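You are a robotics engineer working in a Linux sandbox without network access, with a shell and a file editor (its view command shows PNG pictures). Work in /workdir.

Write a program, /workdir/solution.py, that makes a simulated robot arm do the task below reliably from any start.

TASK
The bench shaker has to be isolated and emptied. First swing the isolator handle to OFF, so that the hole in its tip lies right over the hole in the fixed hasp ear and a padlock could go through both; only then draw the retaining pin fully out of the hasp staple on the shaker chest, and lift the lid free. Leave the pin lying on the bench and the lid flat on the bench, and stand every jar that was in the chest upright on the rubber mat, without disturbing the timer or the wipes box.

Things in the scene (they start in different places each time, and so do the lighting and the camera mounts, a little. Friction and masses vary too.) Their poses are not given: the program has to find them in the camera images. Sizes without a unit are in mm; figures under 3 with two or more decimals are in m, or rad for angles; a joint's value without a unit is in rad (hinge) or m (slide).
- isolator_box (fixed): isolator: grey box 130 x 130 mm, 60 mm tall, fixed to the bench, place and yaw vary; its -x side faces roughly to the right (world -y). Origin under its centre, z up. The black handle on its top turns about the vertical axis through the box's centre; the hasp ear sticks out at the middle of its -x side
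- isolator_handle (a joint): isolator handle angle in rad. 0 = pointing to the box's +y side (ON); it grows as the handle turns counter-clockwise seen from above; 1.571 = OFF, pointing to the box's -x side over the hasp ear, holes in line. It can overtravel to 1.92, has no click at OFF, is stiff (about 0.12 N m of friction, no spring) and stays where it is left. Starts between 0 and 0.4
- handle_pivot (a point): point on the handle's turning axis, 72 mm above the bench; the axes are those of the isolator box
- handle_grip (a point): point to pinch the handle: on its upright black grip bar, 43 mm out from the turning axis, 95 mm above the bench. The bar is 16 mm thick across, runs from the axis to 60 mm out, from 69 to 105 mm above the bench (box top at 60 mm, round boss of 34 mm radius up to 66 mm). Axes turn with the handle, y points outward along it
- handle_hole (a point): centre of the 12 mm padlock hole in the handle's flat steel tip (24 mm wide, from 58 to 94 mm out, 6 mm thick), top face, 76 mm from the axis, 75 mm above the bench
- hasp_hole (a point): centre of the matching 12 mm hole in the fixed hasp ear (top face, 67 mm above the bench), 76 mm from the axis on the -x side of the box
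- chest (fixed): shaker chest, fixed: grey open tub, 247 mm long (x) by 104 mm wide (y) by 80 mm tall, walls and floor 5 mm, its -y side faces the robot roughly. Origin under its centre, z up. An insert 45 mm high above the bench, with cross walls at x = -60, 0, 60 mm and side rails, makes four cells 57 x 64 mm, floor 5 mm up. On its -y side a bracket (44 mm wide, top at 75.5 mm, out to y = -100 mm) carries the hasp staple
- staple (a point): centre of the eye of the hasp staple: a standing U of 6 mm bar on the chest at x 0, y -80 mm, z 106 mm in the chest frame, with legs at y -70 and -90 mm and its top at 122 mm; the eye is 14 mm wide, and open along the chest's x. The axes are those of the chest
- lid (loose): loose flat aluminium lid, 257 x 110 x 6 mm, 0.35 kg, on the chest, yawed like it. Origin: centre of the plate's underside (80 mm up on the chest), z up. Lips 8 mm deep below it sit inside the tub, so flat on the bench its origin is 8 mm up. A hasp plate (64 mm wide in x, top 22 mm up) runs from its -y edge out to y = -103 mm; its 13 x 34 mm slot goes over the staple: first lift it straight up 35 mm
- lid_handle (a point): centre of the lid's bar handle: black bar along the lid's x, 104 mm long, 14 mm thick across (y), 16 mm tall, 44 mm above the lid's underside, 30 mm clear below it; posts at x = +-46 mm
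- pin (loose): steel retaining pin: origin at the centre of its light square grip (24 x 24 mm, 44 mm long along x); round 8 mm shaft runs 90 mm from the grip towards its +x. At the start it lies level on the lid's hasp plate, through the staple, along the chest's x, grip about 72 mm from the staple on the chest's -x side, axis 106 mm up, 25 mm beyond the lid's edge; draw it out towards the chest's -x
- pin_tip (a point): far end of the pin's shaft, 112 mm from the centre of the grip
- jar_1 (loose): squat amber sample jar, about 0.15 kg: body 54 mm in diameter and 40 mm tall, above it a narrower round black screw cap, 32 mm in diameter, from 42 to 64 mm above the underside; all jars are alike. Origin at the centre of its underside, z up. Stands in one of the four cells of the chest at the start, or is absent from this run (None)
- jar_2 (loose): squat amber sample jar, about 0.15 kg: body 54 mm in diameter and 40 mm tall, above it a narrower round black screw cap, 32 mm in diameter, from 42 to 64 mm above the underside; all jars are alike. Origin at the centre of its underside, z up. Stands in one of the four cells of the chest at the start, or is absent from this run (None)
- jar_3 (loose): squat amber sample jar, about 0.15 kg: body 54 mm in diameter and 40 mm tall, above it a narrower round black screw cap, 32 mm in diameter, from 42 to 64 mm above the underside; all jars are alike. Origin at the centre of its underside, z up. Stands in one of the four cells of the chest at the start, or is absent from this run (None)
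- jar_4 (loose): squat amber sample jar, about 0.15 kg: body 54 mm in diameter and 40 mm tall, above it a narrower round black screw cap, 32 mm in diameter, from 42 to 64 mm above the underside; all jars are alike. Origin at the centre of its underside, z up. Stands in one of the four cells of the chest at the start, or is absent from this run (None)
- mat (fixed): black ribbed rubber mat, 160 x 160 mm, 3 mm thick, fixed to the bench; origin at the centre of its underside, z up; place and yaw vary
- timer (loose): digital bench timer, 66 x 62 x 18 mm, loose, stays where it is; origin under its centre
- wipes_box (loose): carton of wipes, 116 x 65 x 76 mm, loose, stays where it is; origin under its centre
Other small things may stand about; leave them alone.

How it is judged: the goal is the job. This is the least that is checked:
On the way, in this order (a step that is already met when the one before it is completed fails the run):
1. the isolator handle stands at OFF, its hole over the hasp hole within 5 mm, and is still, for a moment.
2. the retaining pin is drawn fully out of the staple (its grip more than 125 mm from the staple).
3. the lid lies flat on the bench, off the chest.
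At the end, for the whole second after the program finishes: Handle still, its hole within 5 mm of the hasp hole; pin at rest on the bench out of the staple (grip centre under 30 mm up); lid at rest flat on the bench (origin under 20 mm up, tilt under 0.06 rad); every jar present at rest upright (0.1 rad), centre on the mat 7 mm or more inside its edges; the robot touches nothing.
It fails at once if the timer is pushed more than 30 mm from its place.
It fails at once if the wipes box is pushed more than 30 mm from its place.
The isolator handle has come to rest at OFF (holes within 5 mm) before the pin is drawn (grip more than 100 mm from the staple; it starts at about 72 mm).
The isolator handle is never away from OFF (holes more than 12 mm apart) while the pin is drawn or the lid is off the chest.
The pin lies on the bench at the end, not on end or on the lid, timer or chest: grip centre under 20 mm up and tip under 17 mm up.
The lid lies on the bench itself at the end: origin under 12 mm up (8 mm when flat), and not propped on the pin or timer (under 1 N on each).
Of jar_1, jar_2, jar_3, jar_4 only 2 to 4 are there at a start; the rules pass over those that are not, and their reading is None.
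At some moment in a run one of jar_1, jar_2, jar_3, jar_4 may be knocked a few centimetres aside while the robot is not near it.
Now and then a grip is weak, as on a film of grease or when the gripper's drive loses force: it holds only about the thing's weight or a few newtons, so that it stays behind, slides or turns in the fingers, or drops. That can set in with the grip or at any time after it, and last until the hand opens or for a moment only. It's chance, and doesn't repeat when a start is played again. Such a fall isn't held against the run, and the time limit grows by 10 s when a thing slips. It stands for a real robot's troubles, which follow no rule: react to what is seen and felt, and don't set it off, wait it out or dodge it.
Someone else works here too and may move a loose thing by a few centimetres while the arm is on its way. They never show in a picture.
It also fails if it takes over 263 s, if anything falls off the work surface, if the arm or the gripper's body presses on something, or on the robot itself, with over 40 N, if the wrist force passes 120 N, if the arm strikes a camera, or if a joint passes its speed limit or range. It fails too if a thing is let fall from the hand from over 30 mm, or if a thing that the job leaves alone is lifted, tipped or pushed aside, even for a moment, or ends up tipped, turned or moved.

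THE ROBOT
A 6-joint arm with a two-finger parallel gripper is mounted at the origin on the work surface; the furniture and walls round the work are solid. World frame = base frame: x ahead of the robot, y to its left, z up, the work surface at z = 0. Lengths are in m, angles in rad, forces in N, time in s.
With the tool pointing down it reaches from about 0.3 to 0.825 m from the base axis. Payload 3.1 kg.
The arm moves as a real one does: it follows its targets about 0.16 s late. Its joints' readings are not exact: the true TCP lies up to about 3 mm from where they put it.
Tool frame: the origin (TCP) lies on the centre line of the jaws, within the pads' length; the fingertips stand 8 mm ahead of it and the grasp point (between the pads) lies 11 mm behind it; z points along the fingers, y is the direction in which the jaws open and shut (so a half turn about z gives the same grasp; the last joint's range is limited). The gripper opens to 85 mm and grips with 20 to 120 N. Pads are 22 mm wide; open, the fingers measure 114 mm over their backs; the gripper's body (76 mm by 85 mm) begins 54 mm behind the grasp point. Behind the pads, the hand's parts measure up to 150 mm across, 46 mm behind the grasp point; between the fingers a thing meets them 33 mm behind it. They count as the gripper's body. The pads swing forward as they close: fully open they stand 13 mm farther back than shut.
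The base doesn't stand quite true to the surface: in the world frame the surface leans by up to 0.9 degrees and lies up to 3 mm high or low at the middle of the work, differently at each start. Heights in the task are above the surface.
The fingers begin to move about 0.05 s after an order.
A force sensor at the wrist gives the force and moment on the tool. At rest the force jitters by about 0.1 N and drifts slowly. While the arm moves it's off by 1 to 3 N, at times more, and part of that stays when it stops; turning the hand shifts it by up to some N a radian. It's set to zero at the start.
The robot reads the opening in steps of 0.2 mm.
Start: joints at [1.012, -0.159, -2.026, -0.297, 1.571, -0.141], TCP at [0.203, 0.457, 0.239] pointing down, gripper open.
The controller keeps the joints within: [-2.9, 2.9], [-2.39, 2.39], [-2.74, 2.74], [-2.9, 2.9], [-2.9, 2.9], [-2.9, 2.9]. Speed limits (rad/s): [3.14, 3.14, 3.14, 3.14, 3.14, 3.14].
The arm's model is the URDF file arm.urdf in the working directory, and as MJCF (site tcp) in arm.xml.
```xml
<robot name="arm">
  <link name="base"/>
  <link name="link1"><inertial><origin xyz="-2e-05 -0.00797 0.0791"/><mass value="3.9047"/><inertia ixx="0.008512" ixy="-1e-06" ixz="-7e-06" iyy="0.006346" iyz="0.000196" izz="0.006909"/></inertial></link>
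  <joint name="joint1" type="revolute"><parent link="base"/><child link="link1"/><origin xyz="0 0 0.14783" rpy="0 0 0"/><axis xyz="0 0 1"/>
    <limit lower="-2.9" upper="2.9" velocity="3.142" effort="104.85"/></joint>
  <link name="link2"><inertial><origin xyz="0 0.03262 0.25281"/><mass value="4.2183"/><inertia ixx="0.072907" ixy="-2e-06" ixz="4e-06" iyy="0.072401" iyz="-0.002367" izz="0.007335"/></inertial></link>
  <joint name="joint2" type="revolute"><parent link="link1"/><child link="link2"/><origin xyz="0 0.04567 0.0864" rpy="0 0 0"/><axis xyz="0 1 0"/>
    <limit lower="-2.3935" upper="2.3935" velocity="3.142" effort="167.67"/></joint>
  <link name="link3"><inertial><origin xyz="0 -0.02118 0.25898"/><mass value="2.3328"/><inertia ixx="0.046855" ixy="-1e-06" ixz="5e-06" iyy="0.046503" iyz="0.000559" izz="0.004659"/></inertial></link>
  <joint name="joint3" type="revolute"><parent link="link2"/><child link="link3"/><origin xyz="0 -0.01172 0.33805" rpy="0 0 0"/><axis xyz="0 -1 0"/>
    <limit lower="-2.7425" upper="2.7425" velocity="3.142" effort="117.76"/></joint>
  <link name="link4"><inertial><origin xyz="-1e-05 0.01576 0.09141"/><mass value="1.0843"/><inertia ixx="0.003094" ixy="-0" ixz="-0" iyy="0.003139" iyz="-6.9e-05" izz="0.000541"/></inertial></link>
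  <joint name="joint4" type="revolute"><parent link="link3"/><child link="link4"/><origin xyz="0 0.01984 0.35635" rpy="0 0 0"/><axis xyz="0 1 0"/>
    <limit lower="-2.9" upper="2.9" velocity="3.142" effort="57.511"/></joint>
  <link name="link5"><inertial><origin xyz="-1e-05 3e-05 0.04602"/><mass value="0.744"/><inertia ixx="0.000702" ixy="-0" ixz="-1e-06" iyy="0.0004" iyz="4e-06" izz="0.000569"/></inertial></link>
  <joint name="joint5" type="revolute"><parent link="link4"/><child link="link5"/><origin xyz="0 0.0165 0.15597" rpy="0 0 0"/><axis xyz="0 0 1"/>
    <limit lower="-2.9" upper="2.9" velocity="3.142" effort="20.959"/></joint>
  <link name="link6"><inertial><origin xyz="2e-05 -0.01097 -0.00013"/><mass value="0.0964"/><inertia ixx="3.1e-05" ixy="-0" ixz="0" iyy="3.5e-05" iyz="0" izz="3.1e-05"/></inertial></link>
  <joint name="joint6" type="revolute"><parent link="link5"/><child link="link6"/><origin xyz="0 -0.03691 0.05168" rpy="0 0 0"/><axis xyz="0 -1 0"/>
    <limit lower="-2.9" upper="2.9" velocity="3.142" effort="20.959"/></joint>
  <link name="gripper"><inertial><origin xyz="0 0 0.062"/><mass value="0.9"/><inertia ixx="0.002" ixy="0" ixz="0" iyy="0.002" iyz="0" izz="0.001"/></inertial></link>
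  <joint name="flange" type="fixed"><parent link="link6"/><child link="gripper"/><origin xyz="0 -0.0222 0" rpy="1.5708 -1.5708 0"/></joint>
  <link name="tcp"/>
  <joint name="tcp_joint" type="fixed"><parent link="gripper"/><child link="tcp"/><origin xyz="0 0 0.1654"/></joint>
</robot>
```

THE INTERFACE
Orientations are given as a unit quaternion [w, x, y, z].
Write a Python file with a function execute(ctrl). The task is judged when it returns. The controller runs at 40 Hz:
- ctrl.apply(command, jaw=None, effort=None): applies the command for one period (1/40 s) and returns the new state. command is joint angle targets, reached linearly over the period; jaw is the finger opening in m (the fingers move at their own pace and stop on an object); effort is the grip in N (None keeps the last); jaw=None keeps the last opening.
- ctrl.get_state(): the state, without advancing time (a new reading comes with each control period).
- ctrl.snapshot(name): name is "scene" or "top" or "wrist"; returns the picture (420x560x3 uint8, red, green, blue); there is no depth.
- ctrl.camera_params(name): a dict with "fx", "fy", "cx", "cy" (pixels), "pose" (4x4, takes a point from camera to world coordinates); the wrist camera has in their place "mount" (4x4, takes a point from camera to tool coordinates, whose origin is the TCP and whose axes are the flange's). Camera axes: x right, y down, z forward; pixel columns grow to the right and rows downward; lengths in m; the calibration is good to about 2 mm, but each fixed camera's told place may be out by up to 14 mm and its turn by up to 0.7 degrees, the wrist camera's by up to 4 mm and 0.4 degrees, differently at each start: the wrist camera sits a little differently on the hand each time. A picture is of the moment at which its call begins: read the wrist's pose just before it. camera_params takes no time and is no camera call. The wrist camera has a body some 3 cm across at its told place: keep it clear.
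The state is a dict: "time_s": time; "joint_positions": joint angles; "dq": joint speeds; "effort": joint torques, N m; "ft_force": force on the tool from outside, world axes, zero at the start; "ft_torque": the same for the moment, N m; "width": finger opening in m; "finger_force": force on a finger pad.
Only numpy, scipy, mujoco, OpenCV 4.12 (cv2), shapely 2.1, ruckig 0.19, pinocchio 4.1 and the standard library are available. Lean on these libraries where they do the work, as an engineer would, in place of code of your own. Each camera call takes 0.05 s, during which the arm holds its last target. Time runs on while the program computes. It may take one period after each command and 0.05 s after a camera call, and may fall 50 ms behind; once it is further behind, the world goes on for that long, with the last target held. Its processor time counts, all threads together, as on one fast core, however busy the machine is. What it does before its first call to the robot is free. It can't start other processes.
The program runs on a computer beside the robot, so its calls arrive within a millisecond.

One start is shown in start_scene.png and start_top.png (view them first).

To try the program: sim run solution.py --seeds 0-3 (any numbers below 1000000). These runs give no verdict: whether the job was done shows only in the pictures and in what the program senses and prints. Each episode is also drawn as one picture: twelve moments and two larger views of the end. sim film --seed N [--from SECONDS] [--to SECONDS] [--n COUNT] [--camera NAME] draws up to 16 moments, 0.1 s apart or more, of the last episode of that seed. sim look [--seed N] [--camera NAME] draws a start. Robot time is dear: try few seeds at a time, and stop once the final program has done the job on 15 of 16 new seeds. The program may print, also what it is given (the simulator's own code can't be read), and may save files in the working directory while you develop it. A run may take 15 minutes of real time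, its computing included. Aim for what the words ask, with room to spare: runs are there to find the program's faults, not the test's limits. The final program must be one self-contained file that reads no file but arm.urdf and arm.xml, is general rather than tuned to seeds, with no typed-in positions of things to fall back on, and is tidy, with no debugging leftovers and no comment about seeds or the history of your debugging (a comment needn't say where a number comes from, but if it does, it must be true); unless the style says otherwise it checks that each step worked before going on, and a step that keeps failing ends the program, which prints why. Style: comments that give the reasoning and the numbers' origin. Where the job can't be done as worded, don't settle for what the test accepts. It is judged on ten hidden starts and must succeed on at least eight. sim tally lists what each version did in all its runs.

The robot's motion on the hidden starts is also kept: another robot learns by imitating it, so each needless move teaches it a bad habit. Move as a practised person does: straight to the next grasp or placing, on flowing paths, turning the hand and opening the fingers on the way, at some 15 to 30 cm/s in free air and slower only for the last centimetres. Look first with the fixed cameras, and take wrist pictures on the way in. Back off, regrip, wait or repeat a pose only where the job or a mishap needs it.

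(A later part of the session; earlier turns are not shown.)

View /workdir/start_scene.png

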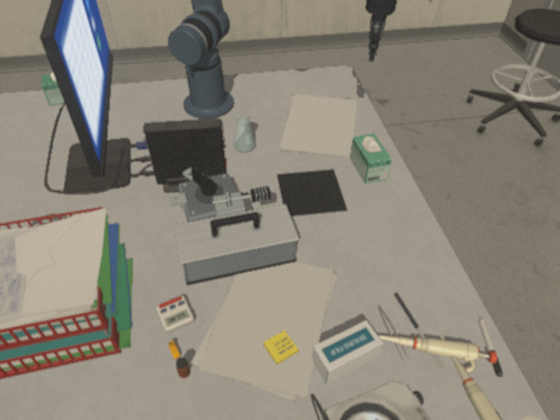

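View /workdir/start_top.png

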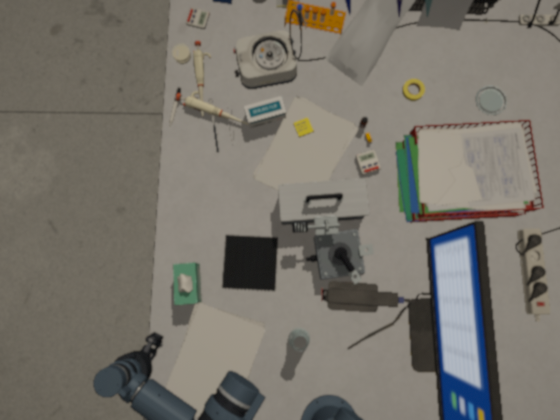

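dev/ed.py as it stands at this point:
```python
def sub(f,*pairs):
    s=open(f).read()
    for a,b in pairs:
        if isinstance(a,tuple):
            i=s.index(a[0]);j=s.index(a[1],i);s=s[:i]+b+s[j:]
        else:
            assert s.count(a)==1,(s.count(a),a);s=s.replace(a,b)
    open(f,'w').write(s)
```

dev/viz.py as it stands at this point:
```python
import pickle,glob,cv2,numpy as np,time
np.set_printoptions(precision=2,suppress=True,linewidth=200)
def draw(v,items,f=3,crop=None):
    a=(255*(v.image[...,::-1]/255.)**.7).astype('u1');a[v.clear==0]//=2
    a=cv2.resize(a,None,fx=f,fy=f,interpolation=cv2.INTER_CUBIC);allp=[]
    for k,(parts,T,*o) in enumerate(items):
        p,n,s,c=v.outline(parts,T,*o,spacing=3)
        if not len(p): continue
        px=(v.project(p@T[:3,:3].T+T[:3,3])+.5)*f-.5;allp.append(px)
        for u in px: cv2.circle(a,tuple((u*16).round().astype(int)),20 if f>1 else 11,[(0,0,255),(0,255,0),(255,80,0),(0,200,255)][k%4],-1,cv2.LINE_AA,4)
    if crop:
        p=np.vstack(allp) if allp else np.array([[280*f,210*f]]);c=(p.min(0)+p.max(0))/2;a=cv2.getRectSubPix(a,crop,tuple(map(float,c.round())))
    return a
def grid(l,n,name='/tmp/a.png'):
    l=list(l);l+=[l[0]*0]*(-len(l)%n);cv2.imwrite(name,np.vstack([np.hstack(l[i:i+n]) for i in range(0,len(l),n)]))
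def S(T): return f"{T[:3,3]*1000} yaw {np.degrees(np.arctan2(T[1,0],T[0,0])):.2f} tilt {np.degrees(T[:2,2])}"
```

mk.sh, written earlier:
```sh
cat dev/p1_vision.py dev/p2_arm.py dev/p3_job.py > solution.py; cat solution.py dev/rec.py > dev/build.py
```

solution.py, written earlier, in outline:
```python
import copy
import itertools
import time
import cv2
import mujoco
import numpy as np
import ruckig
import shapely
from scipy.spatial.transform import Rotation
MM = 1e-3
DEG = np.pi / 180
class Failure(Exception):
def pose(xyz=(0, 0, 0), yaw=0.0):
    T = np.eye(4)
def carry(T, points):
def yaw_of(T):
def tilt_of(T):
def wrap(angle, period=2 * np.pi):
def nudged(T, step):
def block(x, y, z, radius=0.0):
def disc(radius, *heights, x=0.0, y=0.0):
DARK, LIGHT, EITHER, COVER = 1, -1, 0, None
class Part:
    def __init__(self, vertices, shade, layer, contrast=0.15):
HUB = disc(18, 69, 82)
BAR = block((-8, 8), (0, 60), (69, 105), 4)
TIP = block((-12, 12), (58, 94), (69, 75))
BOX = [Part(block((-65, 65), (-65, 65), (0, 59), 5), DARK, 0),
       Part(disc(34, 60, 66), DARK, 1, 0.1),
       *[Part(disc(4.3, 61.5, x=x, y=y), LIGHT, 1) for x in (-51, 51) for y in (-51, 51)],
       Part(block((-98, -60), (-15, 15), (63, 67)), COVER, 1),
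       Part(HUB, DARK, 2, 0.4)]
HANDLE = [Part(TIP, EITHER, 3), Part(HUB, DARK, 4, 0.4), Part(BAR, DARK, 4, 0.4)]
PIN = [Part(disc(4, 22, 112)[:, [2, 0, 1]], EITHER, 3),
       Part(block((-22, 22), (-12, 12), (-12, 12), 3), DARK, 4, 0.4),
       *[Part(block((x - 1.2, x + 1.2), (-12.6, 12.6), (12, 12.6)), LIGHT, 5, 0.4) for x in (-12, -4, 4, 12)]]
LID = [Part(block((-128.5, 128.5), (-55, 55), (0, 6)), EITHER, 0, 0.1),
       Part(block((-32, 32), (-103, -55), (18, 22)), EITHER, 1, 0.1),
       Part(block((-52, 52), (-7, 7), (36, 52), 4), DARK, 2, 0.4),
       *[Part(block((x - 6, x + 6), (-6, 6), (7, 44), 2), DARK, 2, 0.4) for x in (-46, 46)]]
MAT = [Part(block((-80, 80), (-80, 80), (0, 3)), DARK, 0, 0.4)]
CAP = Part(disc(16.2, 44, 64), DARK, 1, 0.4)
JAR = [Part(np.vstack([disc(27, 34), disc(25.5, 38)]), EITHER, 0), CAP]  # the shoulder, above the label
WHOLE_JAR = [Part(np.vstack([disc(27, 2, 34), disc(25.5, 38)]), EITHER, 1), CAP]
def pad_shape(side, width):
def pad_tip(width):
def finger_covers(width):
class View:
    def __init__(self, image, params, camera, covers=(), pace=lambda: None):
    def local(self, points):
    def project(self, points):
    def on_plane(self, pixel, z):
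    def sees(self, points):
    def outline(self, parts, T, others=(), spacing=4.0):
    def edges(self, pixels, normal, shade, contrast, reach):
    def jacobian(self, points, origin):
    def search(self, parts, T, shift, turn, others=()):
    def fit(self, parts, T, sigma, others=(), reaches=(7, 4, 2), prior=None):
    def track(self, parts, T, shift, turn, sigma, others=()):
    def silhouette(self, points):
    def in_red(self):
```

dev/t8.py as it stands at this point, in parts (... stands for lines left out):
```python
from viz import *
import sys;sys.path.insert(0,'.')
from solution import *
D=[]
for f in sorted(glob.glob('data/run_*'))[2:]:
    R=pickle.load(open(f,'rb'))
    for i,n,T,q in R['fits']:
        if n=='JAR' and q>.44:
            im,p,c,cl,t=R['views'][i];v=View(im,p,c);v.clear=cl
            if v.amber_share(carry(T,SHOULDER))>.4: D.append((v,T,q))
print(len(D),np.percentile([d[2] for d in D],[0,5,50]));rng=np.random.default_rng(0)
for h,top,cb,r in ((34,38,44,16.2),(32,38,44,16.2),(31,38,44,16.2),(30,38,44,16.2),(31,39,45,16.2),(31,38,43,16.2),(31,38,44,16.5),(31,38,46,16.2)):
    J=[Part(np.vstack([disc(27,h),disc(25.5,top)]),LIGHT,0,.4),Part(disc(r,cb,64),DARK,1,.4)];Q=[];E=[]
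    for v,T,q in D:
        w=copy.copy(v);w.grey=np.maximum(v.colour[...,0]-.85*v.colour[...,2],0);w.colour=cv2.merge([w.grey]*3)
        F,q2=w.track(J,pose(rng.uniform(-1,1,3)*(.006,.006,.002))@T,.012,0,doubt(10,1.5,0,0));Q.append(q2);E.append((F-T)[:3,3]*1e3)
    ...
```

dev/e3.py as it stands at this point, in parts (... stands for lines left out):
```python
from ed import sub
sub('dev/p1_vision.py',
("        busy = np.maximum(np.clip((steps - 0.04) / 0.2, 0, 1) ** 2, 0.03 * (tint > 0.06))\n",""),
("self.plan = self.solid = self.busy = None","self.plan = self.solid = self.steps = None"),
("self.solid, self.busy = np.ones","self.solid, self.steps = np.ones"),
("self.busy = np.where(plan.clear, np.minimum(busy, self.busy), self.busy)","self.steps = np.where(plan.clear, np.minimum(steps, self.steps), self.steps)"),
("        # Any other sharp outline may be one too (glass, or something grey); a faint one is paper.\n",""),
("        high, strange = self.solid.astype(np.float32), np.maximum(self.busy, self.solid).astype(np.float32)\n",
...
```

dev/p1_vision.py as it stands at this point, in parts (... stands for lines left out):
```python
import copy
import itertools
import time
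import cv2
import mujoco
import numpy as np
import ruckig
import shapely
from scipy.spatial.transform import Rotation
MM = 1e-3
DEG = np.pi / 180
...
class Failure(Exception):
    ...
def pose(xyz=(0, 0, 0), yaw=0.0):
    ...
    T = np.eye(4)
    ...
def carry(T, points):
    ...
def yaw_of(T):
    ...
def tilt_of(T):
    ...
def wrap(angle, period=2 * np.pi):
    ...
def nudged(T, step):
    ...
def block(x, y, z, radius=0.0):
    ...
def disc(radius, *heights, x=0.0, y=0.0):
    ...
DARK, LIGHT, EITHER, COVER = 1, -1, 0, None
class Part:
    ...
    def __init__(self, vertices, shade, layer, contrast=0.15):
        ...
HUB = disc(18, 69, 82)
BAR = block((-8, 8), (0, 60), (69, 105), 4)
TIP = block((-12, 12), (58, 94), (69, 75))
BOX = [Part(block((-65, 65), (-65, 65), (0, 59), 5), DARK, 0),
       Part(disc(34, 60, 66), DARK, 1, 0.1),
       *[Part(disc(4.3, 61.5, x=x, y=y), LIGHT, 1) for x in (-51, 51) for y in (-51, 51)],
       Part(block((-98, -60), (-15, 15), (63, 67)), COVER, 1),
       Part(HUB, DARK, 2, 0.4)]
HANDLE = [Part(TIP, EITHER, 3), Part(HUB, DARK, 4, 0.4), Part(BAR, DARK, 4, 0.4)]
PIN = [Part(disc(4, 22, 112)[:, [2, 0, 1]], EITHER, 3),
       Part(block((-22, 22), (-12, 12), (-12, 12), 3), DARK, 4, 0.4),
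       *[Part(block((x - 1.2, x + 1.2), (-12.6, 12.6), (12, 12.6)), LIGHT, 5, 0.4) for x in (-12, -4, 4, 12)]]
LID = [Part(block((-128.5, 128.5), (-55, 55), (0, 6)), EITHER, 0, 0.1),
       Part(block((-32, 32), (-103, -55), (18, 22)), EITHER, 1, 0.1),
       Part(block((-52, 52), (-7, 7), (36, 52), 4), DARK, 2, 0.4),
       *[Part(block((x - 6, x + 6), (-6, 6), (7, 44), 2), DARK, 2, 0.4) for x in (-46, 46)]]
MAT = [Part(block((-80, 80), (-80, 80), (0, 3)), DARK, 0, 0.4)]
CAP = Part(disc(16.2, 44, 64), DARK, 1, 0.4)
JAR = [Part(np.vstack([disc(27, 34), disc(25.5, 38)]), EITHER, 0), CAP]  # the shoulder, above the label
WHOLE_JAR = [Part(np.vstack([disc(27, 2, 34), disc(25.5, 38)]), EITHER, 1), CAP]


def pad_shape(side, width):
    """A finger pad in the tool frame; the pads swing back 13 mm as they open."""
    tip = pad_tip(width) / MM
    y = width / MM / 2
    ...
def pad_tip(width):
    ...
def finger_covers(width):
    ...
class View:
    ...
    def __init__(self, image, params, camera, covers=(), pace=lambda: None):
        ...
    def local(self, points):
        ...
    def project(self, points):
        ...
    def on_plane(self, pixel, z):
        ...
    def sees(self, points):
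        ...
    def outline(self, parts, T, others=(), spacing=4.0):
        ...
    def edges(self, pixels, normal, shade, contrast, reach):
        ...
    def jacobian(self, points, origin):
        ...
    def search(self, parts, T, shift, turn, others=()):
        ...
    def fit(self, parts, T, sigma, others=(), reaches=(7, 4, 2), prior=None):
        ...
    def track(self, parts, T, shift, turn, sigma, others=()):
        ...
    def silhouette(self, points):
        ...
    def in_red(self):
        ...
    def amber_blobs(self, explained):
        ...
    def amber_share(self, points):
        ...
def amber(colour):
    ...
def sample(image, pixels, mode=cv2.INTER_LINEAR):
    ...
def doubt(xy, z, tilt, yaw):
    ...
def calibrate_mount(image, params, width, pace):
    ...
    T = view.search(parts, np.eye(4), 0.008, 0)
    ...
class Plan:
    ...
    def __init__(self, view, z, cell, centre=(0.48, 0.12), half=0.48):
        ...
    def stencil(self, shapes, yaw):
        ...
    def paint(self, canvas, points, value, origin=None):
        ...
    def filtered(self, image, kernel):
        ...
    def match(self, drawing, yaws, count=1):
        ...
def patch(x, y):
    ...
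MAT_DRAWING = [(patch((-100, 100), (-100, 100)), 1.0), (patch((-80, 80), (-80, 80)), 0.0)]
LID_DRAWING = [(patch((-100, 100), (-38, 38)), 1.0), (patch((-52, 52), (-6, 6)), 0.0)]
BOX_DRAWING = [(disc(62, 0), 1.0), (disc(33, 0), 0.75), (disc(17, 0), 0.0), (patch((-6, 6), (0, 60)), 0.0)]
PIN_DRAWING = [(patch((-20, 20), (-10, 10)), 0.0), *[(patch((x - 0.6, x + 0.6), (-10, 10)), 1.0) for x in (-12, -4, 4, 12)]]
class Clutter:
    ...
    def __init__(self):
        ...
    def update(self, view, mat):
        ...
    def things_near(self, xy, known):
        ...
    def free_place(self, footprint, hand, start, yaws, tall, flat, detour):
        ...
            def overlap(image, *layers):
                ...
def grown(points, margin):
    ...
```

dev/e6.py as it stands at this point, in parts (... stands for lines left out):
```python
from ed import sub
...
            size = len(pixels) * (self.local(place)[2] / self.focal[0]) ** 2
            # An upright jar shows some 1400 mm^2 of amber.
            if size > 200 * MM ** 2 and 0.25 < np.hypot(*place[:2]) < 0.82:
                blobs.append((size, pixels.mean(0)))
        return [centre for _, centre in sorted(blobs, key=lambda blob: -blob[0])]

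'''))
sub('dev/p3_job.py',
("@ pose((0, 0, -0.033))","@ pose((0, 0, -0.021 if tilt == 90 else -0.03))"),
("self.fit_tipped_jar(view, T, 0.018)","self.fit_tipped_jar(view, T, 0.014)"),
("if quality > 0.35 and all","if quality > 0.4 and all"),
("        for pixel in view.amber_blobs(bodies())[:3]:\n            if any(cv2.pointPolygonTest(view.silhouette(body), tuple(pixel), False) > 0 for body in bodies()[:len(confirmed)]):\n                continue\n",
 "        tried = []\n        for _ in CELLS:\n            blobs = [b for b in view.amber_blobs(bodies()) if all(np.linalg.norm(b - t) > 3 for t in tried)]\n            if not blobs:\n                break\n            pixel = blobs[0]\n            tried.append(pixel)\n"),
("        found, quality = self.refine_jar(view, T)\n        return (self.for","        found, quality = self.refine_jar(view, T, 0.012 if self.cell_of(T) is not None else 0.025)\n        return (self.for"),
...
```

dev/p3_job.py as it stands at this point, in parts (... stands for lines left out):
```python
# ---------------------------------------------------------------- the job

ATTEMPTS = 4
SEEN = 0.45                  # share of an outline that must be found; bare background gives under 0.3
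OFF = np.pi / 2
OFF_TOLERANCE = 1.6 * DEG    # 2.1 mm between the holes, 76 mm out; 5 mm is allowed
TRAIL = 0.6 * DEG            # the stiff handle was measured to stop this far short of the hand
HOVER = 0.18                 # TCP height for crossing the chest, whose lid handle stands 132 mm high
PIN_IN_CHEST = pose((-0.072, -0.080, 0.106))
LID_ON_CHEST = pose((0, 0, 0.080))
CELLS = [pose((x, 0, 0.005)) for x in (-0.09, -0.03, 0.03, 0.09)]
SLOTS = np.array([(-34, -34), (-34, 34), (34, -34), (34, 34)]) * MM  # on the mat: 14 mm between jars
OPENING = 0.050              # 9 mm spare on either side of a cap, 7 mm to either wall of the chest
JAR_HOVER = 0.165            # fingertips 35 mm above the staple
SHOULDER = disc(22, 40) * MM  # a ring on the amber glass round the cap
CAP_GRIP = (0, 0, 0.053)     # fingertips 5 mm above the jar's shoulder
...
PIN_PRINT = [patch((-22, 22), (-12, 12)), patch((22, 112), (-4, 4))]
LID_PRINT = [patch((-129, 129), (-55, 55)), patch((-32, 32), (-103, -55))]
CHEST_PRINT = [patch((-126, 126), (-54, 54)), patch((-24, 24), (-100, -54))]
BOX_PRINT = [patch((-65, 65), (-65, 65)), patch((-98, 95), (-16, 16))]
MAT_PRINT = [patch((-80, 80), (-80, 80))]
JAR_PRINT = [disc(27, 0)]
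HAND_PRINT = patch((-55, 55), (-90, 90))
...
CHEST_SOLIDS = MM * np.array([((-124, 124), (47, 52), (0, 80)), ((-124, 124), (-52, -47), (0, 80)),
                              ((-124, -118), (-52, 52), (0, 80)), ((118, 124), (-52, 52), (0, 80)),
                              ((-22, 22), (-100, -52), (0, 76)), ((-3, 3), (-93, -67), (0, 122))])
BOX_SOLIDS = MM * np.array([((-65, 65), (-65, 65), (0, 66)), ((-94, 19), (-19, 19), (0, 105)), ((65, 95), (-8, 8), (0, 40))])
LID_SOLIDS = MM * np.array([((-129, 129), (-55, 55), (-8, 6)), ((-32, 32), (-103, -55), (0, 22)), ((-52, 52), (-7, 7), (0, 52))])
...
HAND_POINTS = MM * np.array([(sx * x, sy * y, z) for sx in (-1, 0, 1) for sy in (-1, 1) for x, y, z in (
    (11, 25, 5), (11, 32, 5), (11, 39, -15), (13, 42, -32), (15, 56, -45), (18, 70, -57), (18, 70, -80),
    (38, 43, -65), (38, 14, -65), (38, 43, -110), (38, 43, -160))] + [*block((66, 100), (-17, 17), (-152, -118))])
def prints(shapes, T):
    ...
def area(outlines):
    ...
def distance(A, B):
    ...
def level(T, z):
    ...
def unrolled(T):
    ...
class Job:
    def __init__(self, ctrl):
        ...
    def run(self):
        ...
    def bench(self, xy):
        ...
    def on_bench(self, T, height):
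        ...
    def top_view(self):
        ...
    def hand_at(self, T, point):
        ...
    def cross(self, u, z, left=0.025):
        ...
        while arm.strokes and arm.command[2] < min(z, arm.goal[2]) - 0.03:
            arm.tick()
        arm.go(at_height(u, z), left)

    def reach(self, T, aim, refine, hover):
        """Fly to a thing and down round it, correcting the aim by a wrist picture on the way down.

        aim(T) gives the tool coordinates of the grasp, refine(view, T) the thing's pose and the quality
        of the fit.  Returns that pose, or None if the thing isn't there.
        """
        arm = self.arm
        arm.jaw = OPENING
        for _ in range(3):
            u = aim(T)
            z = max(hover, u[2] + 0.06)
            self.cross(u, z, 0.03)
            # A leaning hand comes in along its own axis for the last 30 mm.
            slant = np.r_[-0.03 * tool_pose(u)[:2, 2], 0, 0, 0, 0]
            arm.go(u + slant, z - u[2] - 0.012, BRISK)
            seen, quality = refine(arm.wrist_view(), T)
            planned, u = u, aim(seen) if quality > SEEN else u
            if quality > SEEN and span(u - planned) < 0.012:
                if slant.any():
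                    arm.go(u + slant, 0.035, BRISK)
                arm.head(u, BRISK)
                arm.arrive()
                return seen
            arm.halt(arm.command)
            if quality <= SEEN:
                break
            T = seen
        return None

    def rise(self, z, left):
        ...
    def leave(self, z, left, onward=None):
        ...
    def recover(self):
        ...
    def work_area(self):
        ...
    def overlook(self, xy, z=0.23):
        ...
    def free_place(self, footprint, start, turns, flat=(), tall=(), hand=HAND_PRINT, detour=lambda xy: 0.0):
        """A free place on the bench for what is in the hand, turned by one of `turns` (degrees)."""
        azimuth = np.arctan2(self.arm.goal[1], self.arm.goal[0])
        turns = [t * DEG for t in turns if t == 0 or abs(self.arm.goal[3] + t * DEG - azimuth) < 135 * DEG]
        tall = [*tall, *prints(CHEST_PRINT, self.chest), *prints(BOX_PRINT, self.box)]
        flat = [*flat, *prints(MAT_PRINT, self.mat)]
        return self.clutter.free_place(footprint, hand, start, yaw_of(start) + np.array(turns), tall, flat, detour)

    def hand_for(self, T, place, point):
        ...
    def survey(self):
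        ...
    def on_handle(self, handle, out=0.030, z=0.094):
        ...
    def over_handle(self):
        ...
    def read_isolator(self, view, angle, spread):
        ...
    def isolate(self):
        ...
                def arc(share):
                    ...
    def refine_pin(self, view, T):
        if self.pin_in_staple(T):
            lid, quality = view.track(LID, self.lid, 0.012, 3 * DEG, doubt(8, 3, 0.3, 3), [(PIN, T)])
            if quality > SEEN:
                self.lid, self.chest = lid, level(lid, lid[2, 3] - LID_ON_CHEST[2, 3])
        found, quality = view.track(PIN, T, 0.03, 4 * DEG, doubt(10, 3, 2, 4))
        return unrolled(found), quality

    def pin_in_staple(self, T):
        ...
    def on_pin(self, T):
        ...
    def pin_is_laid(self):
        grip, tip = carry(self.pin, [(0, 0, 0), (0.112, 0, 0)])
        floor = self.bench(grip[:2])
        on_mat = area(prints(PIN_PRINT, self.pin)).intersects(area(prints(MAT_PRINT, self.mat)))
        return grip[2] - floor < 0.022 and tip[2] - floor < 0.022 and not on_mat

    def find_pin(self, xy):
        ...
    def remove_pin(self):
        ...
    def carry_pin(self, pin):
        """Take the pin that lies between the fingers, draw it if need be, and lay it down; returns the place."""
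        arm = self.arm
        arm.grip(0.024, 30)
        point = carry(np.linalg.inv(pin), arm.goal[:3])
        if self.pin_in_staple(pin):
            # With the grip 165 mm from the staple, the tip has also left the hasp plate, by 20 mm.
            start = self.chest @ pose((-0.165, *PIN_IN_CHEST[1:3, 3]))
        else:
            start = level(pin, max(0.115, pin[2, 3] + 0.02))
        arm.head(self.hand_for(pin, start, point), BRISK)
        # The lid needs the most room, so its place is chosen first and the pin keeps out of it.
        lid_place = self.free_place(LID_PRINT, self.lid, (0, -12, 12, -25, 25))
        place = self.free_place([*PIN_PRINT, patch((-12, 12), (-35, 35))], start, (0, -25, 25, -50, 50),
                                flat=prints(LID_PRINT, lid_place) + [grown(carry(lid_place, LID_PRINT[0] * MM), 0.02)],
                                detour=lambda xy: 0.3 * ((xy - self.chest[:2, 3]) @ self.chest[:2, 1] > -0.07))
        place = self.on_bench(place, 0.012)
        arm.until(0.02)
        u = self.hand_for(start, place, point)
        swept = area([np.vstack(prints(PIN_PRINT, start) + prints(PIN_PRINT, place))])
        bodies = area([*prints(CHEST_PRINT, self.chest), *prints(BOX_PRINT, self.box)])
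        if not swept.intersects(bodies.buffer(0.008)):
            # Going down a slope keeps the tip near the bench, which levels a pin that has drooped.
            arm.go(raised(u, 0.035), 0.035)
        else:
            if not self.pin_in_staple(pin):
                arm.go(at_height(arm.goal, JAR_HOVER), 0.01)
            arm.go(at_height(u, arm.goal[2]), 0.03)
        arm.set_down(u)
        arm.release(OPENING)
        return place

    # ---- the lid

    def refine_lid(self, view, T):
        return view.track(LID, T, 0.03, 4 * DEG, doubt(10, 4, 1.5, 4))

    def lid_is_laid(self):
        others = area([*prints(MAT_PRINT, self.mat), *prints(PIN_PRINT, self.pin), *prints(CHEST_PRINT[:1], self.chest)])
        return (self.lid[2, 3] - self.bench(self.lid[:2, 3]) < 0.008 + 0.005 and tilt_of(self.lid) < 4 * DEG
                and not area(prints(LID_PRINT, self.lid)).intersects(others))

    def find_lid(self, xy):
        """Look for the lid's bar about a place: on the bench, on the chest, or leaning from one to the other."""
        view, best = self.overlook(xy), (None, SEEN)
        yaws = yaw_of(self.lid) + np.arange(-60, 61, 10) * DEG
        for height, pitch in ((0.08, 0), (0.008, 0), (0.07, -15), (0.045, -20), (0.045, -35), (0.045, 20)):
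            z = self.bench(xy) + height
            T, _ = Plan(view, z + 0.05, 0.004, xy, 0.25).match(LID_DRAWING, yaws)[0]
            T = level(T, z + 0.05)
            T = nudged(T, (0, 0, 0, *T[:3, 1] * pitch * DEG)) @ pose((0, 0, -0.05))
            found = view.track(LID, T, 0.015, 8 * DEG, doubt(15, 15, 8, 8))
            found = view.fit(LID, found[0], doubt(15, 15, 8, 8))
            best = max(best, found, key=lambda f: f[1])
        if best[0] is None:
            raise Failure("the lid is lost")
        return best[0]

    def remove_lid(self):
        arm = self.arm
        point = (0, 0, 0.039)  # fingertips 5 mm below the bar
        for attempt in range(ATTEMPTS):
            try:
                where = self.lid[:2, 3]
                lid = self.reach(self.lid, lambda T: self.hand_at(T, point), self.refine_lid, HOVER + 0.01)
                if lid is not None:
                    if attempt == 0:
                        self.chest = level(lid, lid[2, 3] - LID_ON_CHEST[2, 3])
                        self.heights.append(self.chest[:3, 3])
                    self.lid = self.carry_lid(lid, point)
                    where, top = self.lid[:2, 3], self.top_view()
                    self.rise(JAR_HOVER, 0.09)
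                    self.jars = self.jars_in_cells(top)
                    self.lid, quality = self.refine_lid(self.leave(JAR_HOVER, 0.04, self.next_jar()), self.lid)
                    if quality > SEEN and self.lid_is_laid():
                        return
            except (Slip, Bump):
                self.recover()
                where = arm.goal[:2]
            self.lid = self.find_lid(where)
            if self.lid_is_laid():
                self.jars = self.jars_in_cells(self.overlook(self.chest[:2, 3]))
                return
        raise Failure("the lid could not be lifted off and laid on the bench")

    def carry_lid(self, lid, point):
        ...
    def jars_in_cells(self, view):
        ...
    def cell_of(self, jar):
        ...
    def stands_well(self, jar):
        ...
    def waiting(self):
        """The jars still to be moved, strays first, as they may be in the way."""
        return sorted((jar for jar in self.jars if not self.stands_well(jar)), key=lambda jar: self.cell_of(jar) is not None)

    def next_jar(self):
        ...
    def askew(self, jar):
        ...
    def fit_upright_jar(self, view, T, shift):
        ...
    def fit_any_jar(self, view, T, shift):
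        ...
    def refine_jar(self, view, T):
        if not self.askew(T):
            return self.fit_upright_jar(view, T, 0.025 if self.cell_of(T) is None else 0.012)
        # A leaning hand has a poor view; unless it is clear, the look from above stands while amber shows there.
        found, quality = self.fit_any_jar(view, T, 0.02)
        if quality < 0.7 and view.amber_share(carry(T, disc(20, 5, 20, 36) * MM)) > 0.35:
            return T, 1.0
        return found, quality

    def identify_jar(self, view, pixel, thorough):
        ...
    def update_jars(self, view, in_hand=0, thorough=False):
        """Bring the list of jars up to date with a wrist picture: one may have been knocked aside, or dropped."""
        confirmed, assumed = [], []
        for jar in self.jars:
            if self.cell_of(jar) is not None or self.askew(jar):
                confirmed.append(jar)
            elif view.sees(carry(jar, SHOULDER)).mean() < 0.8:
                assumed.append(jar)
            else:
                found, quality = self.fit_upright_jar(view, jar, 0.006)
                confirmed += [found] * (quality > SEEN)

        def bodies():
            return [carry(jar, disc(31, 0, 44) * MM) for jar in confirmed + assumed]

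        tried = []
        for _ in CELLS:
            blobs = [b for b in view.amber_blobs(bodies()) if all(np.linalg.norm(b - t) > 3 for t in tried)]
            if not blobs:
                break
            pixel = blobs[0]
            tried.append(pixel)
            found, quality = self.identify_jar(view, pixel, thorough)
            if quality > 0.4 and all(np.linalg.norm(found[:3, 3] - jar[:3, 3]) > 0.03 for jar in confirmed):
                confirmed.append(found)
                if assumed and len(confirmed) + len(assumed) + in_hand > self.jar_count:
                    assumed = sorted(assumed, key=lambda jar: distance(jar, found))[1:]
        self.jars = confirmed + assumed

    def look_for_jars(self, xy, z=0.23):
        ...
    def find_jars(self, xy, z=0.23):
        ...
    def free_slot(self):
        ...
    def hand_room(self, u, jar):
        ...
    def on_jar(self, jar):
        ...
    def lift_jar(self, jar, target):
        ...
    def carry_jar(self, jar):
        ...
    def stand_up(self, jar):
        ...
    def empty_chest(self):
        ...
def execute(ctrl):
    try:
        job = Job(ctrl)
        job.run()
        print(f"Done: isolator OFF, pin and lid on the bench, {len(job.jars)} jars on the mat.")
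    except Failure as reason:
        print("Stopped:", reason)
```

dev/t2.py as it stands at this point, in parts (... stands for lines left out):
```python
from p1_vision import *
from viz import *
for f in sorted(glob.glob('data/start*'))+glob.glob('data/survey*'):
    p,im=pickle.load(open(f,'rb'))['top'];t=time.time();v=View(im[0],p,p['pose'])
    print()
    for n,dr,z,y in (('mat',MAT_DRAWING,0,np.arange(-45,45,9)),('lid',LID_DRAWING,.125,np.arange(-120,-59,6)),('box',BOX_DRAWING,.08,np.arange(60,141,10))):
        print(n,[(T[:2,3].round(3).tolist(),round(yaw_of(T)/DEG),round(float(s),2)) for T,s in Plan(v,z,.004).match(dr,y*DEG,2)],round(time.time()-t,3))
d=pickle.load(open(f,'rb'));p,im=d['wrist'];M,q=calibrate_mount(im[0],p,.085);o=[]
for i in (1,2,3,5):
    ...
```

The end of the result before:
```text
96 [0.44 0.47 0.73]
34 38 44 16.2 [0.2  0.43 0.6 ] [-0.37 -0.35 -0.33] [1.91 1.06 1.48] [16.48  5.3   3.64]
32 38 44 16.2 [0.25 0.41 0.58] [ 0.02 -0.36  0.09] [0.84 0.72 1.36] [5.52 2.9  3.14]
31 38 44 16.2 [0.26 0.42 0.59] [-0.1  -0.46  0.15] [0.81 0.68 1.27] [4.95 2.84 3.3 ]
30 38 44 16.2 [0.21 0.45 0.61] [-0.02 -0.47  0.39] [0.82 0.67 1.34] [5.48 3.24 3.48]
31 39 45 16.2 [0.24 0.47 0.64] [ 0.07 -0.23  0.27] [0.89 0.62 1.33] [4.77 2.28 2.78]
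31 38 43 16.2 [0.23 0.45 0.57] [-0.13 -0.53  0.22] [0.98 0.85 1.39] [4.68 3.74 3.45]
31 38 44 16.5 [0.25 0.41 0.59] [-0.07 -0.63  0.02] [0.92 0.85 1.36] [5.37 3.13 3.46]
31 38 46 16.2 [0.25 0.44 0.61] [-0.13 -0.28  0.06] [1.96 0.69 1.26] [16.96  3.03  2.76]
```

```bash
cd /workdir; python - <<'E'
s=open('dev/t8.py').read()
s=s[:s.index("for h,top")]+'''
for k,sh,h,top,cb,r in [(k,sh,*g) for k,sh in ((0,0),(.5,0),(.5,-1),(.85,-1)) for g in ((31,39,45,16.2),(31,40,45,16.0),(31,40,44,15.8),(30,41,46,16.))]:
    J=[Part(np.vstack([disc(27,h),disc(25.3,top)]),sh,0,.25),Part(disc(r,cb,64),DARK,1,.4)];Q=[];E=[]
    for v,T,q in D:
        w=copy.copy(v);w.grey=np.maximum(v.colour[...,0]-k*v.colour[...,2],0);w.colour=cv2.merge([w.grey]*3)
        F,q2=w.track(J,pose(rng.uniform(-1,1,3)*(.006,.006,.002))@T,.012,0,doubt(10,1.5,0,0));Q.append(q2);E.append((F-T)[:3,3]*1e3)
    print(k,sh,h,top,cb,r,np.percentile(Q,[0,5,50]),np.mean(E,0),np.std(E,0),np.abs(E).max(0))
'''
s=s.replace("if v.amber_share(carry(T,SHOULDER))>.4:","if v.amber_share(carry(T,SHOULDER))>.4 and v.sees(carry(T,SHOULDER)).mean()>.8 and T[2,3]<.012:")
open('dev/t8.py','w').write(s)
E
python dev/t8.py
```

```text
94 [0.44 0.47 0.73]
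0 0 31 39 45 16.2 [0.39 0.54 0.72] [ 0.05 -0.2   0.56] [0.7  0.71 1.36] [3.53 3.95 2.99]
0 0 31 40 45 16.0 [0.4  0.53 0.73] [ 0.04 -0.16  0.6 ] [0.7  0.61 1.12] [3.55 2.92 3.23]
0 0 31 40 44 15.8 [0.25 0.55 0.7 ] [ 0.06 -0.25  0.65] [0.65 0.52 1.  ] [3.69 3.57 3.08]
0 0 30 41 46 16.0 [0.37 0.53 0.74] [ 0.06 -0.1   0.49] [0.75 0.75 1.17] [3.94 3.6  3.26]
0.5 0 31 39 45 16.2 [0.39 0.45 0.64] [0.15 0.07 0.61] [0.84 0.8  1.29] [4.61 3.83 3.21]
0.5 0 31 40 45 16.0 [0.39 0.48 0.71] [0.2  0.25 0.93] [0.72 0.73 1.53] [3.57 2.42 3.58]
0.5 0 31 40 44 15.8 [0.4  0.49 0.66] [0.15 0.04 0.94] [0.74 0.81 1.44] [3.43 3.61 3.45]
0.5 0 30 41 46 16.0 [0.38 0.57 0.74] [0.23 0.2  1.03] [0.74 0.8  1.01] [3.97 5.05 2.83]
0.5 -1 31 39 45 16.2 [0.28 0.42 0.63] [0.06 0.08 0.81] [0.75 0.85 1.33] [3.27 3.43 3.1 ]
0.5 -1 31 40 45 16.0 [0.27 0.5  0.68] [0.24 0.1  1.02] [0.76 0.88 1.34] [3.49 4.73 3.47]
0.5 -1 31 40 44 15.8 [0.25 0.44 0.64] [0.17 0.01 1.06] [0.64 0.79 1.48] [3.63 3.12 3.89]
0.5 -1 30 41 46 16.0 [0.28 0.56 0.74] [0.18 0.13 1.04] [0.64 0.71 1.08] [3.62 3.79 3.61]
0.85 -1 31 39 45 16.2 [0.29 0.5  0.65] [ 0.03 -0.32  0.31] [0.68 0.65 1.31] [3.04 3.12 2.98]
0.85 -1 31 40 45 16.0 [0.28 0.54 0.66] [ 0.03 -0.31  0.18] [0.64 0.54 1.18] [3.48 2.87 2.78]
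0.85 -1 31 40 44 15.8 [0.25 0.54 0.64] [ 0.07 -0.3   0.49] [0.75 0.58 1.19] [3.52 3.83 3.02]
0.85 -1 30 41 46 16.0 [0.25 0.54 0.7 ] [ 0.1  -0.22  0.32] [0.71 0.66 1.09] [3.51 3.95 2.95]
```

```bash
cd /workdir; cat > dev/e9.py <<'E'
from ed import sub
sub('dev/p1_vision.py',
("CAP = Part(disc(16.2, 44, 64), DARK, 1, 0.4)","CAP = Part(disc(16, 46, 64), DARK, 1, 0.4)  # the domed shoulder hides its lower rim"),
("np.vstack([disc(27, 34), disc(25.5, 38)]), EITHER, 0), CAP]","np.vstack([disc(27, 30), disc(25.3, 41)]), EITHER, 0, 0.25), CAP]"),
("np.vstack([disc(27, 2, 34), disc(25.5, 38)])","np.vstack([disc(27, 2, 34), disc(25.3, 40)])"))
sub('dev/p3_job.py',
("refine(view, T) the thing's pose and the quality\n        of the fit.  Returns that pose, or None if the thing isn't there.","and refine(view, T) the thing's pose as seen,\n        or None if it isn't there; that is also what is returned."),
(("            seen, quality = refine(arm","        return None\n"),'''            T = refine(arm.wrist_view(), T)
            if T is not None and span(aim(T) - u) < 0.012:
                if slant.any():
                    arm.go(aim(T) + slant, 0.035, BRISK)
                arm.head(aim(T), BRISK)
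                arm.arrive()
                return T
            arm.halt(arm.command)
            if T is None:
                break
'''),
("        return unrolled(found), quality\n","        return unrolled(found) if quality > SEEN else None\n"),
("        return view.track(LID, T, 0.03, 4 * DEG, doubt(10, 4, 1.5, 4))\n","        found, quality = view.track(LID, T, 0.03, 4 * DEG, doubt(10, 4, 1.5, 4))\n        return found if quality > SEEN else None\n"),
('''                    self.lid, quality = self.refine_lid(self.leave(JAR_HOVER, 0.04, self.next_jar()), self.lid)
                    if quality > SEEN and self.lid_is_laid():
                        return
''','''                    lid = self.refine_lid(self.leave(JAR_HOVER, 0.04, self.next_jar()), self.lid)
                    if lid is not None and self.lid_is_laid(lid):
                        self.lid = lid
                        return
'''),
("if self.lid_is_laid():","if self.lid_is_laid(self.lid):"),
(("    def lid_is_laid","    def find_lid"),'''    def lid_is_laid(self, lid):
        """Level, on its lips, and off the mat, the pin and the chest."""
        others = area([*prints(MAT_PRINT, self.mat), *prints(PIN_PRINT, self.pin), *prints(CHEST_PRINT[:1], self.chest)])
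        return (lid[2, 3] - self.bench(lid[:2, 3]) < 0.008 + 0.005 and tilt_of(lid) < 4 * DEG
                and not area(prints(LID_PRINT, lid)).intersects(others))

'''),
("            return self.fit_upright_jar(view, T, 0.025 if self.cell_of(T) is None else 0.012)\n","            found, quality = self.fit_upright_jar(view, T, 0.025 if self.cell_of(T) is None else 0.012)\n            return found if quality > JAR_SEEN else None\n"),
('''        if quality < 0.7 and view.amber_share(carry(T, disc(20, 5, 20, 36) * MM)) > 0.35:
            return T, 1.0
        return found, quality
''','''        if quality < 0.7 and view.amber_share(carry(T, disc(20, 5, 20, 36) * MM)) > 0.35:
            return T
        return found if quality > SEEN else None
'''),
("self.fit_upright_jar(view, jar, 0.006)\n                confirmed += [found] * (quality > SEEN)","self.fit_upright_jar(view, jar, 0.014)\n                if quality > JAR_SEEN:\n                    confirmed.append(found)"),
("OFF = np.pi / 2\n","JAR_SEEN = 0.33              # less for a jar whose amber is found too: its cap is knurled, and black like the mat\nOFF = np.pi / 2\n"),
("        return sorted((jar for jar in self.jars if not self.stands_well(jar)), key=lambda jar: self.cell_of(jar) is not None)",
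 "        jars = [jar for jar in self.jars if not self.stands_well(jar)]\n        return sorted(jars, key=lambda jar: (self.cell_of(jar) is not None, distance(jar, self.mat)))"),
("                *prints(CHEST_PRINT, self.chest), *prints(BOX_PRINT, self.box)]\n        things","                *prints(CHEST_PRINT, self.chest), *prints(BOX_PRINT, self.box), *prints(PIN_PRINT, self.chest @ PIN_IN_CHEST)]\n        things"),
("tip[2] - floor < 0.022","tip[2] - floor < 0.016"),("< 135 * DEG","< 125 * DEG"),
("        print(\"Stopped:\", reason)\n","        print(\"Stopped:\", reason)\n    except (Slip, Bump):\n        print(\"Stopped: the hand met something in what should have been free air.\")\n"),
)
E
python dev/e9.py; sh dev/mk.sh; mkdir -p data/tops; for s in $(seq 100 139); do p=$(sim look --seed $s --camera top | awk '{print $2}'); mv $p data/tops/$s.png; done
cat > dev/t9.py <<'E'
from viz import *
import sys;sys.path.insert(0,'.')
from solution import *
import types
ds=[pickle.load(open(f,'rb')) for f in sorted(glob.glob('data/start*'))];print(np.ptp([d['top'][0]['pose'] for d in ds],axis=0).max());d=ds[0];o=[]
for f in sorted(glob.glob('data/tops/*')):
    im=cv2.imread(f)[...,::-1].copy()
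    j=Job(types.SimpleNamespace(get_state=lambda:d['state'],camera_params=lambda n:d[n][0],snapshot=lambda n:im));top=j.top_view()
    H=Plan(top,.08,.005).match(BOX_DRAWING,np.arange(70,131,15)*DEG,2);j.box=pose(H[0][0][:3,3],OFF)
    M=Plan(top,0,.005).match(MAT_DRAWING,np.arange(-45,45,10)*DEG,2);L=Plan(top,.125,.005).match(LID_DRAWING,np.arange(-114,-65,8)*DEG,2)
    j.mat=top.fit(MAT,M[0][0],doubt(10,0,0,10),reaches=(4,2))[0]
    lid=top.fit(LID,L[0][0]@LID_ON_CHEST,doubt(5,0,0,10),reaches=(2,2))[0];j.chest=level(lid,0)
    j.clutter.update(top,j.mat);j.arm.goal=np.array([.55,.2,.1,yaw_of(lid)+np.pi,0,0])
    lp=j.free_place(LID_PRINT,lid,(0,-12,12,-25,25))
    pp=j.free_place([*PIN_PRINT,patch((-12,12),(-35,35))],j.chest@pose((-.165,-.08,0)),(0,-25,25,-50,50),flat=prints(LID_PRINT,lp)+[grown(carry(lp,LID_PRINT[0]*MM),.02)],detour=lambda xy:.3*((xy-j.chest[:2,3])@j.chest[:2,1]>-.07))
    print(f[-7:-4],*[np.array([x[0][1],x[1][1]]) for x in (H,M,L)],j.box[:2,3]*1e3,round(yaw_of(lid)/DEG),lp[:2,3]*1e3,pp[:2,3]*1e3,round(yaw_of(pp)/DEG))
    a=im[...,::-1].copy()
    for P in prints(LID_PRINT,lp)+prints(PIN_PRINT,pp): cv2.polylines(a,[cv2.convexHull((top.project(P)*16).astype('i4'))],True,(0,0,255),1,cv2.LINE_AA,4)
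    o.append(a[120:370,140:390])
grid(o,8)
E
python dev/t9.py
```

View /tmp/a.png

```text
0.06471596429726129
100 [0.74 0.65] [0.89 0.54] [0.73 0.53] [455. -25.] -97 [642. 360.] [300. 270.] -97
101 [0.82 0.66] [0.87 0.47] [0.86 0.62] [470. -25.] -90 [648. 354.] [306. 234.] -90
102 [0.82 0.65] [0.86 0.52] [0.75 0.52] [495. -85.] -91 [636. 324.] [318. 174.] -91
103 [0.84 0.66] [0.87 0.53] [0.81 0.68] [460. -25.] -84 [636. 366.] [294. 222.] -84
104 [0.84 0.62] [0.9  0.45] [0.83 0.59] [475. -75.] -95 [660. 336.] [318. 258.] -95
105 [0.83 0.68] [0.88 0.45] [0.83 0.58] [490. -65.] -89 [642. 342.] [312. 240.] -89
106 [0.78 0.65] [0.88 0.55] [0.77 0.53] [450. -50.] -94 [744. 264.] [300. 264.] -94
107 [0.84 0.68] [0.87 0.49] [0.76 0.64] [450. -85.] -87 [636. 330.] [306. 204.] -87
108 [0.86 0.71] [0.9  0.48] [0.82 0.56] [460. -80.] -94 [648. 330.] [318. 204.] -94
109 [0.81 0.69] [0.89 0.46] [0.83 0.62] [445. -60.] -94 [630. 348.] [288. 270.] -94
110 [0.83 0.63] [0.88 0.51] [0.78 0.55] [440. -70.] -89 [636. 360.] [294. 216.] -89
111 [0.82 0.66] [0.91 0.61] [0.7  0.54] [470. -90.] -87 [240. 252.] [510. 324.] -62
112 [0.82 0.65] [0.89 0.48] [0.82 0.58] [455. -95.] -96 [630. 330.] [282. 234.] -96
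113 [0.8  0.65] [0.88 0.6 ] [0.83 0.55] [485. -35.] -91 [690. 324.] [330. 216.] -91
114 [0.86 0.68] [0.89 0.46] [0.83 0.59] [475. -65.] -89 [660. 312.] [240. 312.] -89
115 [0.85 0.67] [0.85 0.48] [0.83 0.71] [450. -50.] -86 [624. 336.] [294. 180.] -86
116 [0.79 0.62] [0.89 0.64] [0.77 0.56] [460. -25.] -86 [624. 378.] [300. 240.] -86
117 [0.85 0.64] [0.86 0.51] [0.8  0.56] [475. -80.] -94 [672. 348.] [324. 240.] -69
118 [0.84 0.68] [0.86 0.47] [0.79 0.57] [460. -20.] -97 [642. 360.] [306. 264.] -97
119 [0.82 0.68] [0.87 0.47] [0.81 0.58] [475. -30.] -94 [630. 366.] [306. 216.] -94
120 [0.82 0.67] [0.89 0.54] [0.83 0.61] [485. -45.] -88 [648. 336.] [318. 234.] -88
121 [0.8  0.63] [0.86 0.56] [0.77 0.51] [470. -55.] -91 [648. 348.] [540. 480.] -116
122 [0.76 0.68] [0.89 0.46] [0.76 0.55] [480. -50.] -93 [660. 336.] [312. 222.] -93
123 [0.82 0.66] [0.88 0.5 ] [0.77 0.54] [470. -30.] -96 [678. 342.] [558. 462.] -96
124 [0.86 0.65] [0.87 0.45] [0.83 0.66] [460. -75.] -87 [606. 330.] [288. 186.] -87
125 [0.77 0.67] [0.88 0.46] [0.79 0.56] [490. -90.] -88 [672. 330.] [384.  96.] -63
126 [0.85 0.68] [0.89 0.46] [0.84 0.58] [465. -35.] -83 [642. 378.] [318. 234.] -83
127 [0.82 0.63] [0.87 0.45] [0.8  0.53] [480. -50.] -85 [672. 312.] [324. 210.] -85
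128 [0.85 0.66] [0.89 0.54] [0.83 0.57] [500. -30.] -91 [648. 342.] [222. 348.] -91
129 [0.83 0.66] [0.9  0.51] [0.78 0.62] [435. -50.] -87 [654. 330.] [300. 234.] -87
130 [0.84 0.66] [0.89 0.48] [0.88 0.58] [485. -45.] -91 [654. 372.] [330. 228.] -91
131 [0.85 0.66] [0.87 0.45] [0.71 0.56] [480. -50.] -97 [660. 330.] [264. 306.] -97
132 [0.86 0.65] [0.87 0.55] [0.79 0.54] [475. -30.] -88 [696. 372.] [246. 360.] -88
133 [0.78 0.65] [0.88 0.47] [0.8  0.56] [470. -40.] -89 [648. 360.] [306. 252.] -89
134 [0.79 0.65] [0.9  0.44] [0.77 0.56] [440. -75.] -87 [624. 330.] [342.  84.] -137
135 [0.81 0.65] [0.87 0.5 ] [0.81 0.53] [490. -65.] -84 [660. 330.] [240. 366.] -84
136 [0.79 0.67] [0.84 0.57] [0.79 0.56] [475. -50.] -91 [660. 324.] [330. 234.] -91
137 [0.84 0.67] [0.89 0.45] [0.84 0.59] [480. -35.] -88 [666. 324.] [558. 444.] -113
138 [0.77 0.64] [0.88 0.45] [0.73 0.53] [460. -30.] -85 [630. 354.] [294. 216.] -85
139 [0.84 0.65] [0.87 0.5 ] [0.81 0.57] [450. -85.] -98 [630. 330.] [750. 216.] -98
```

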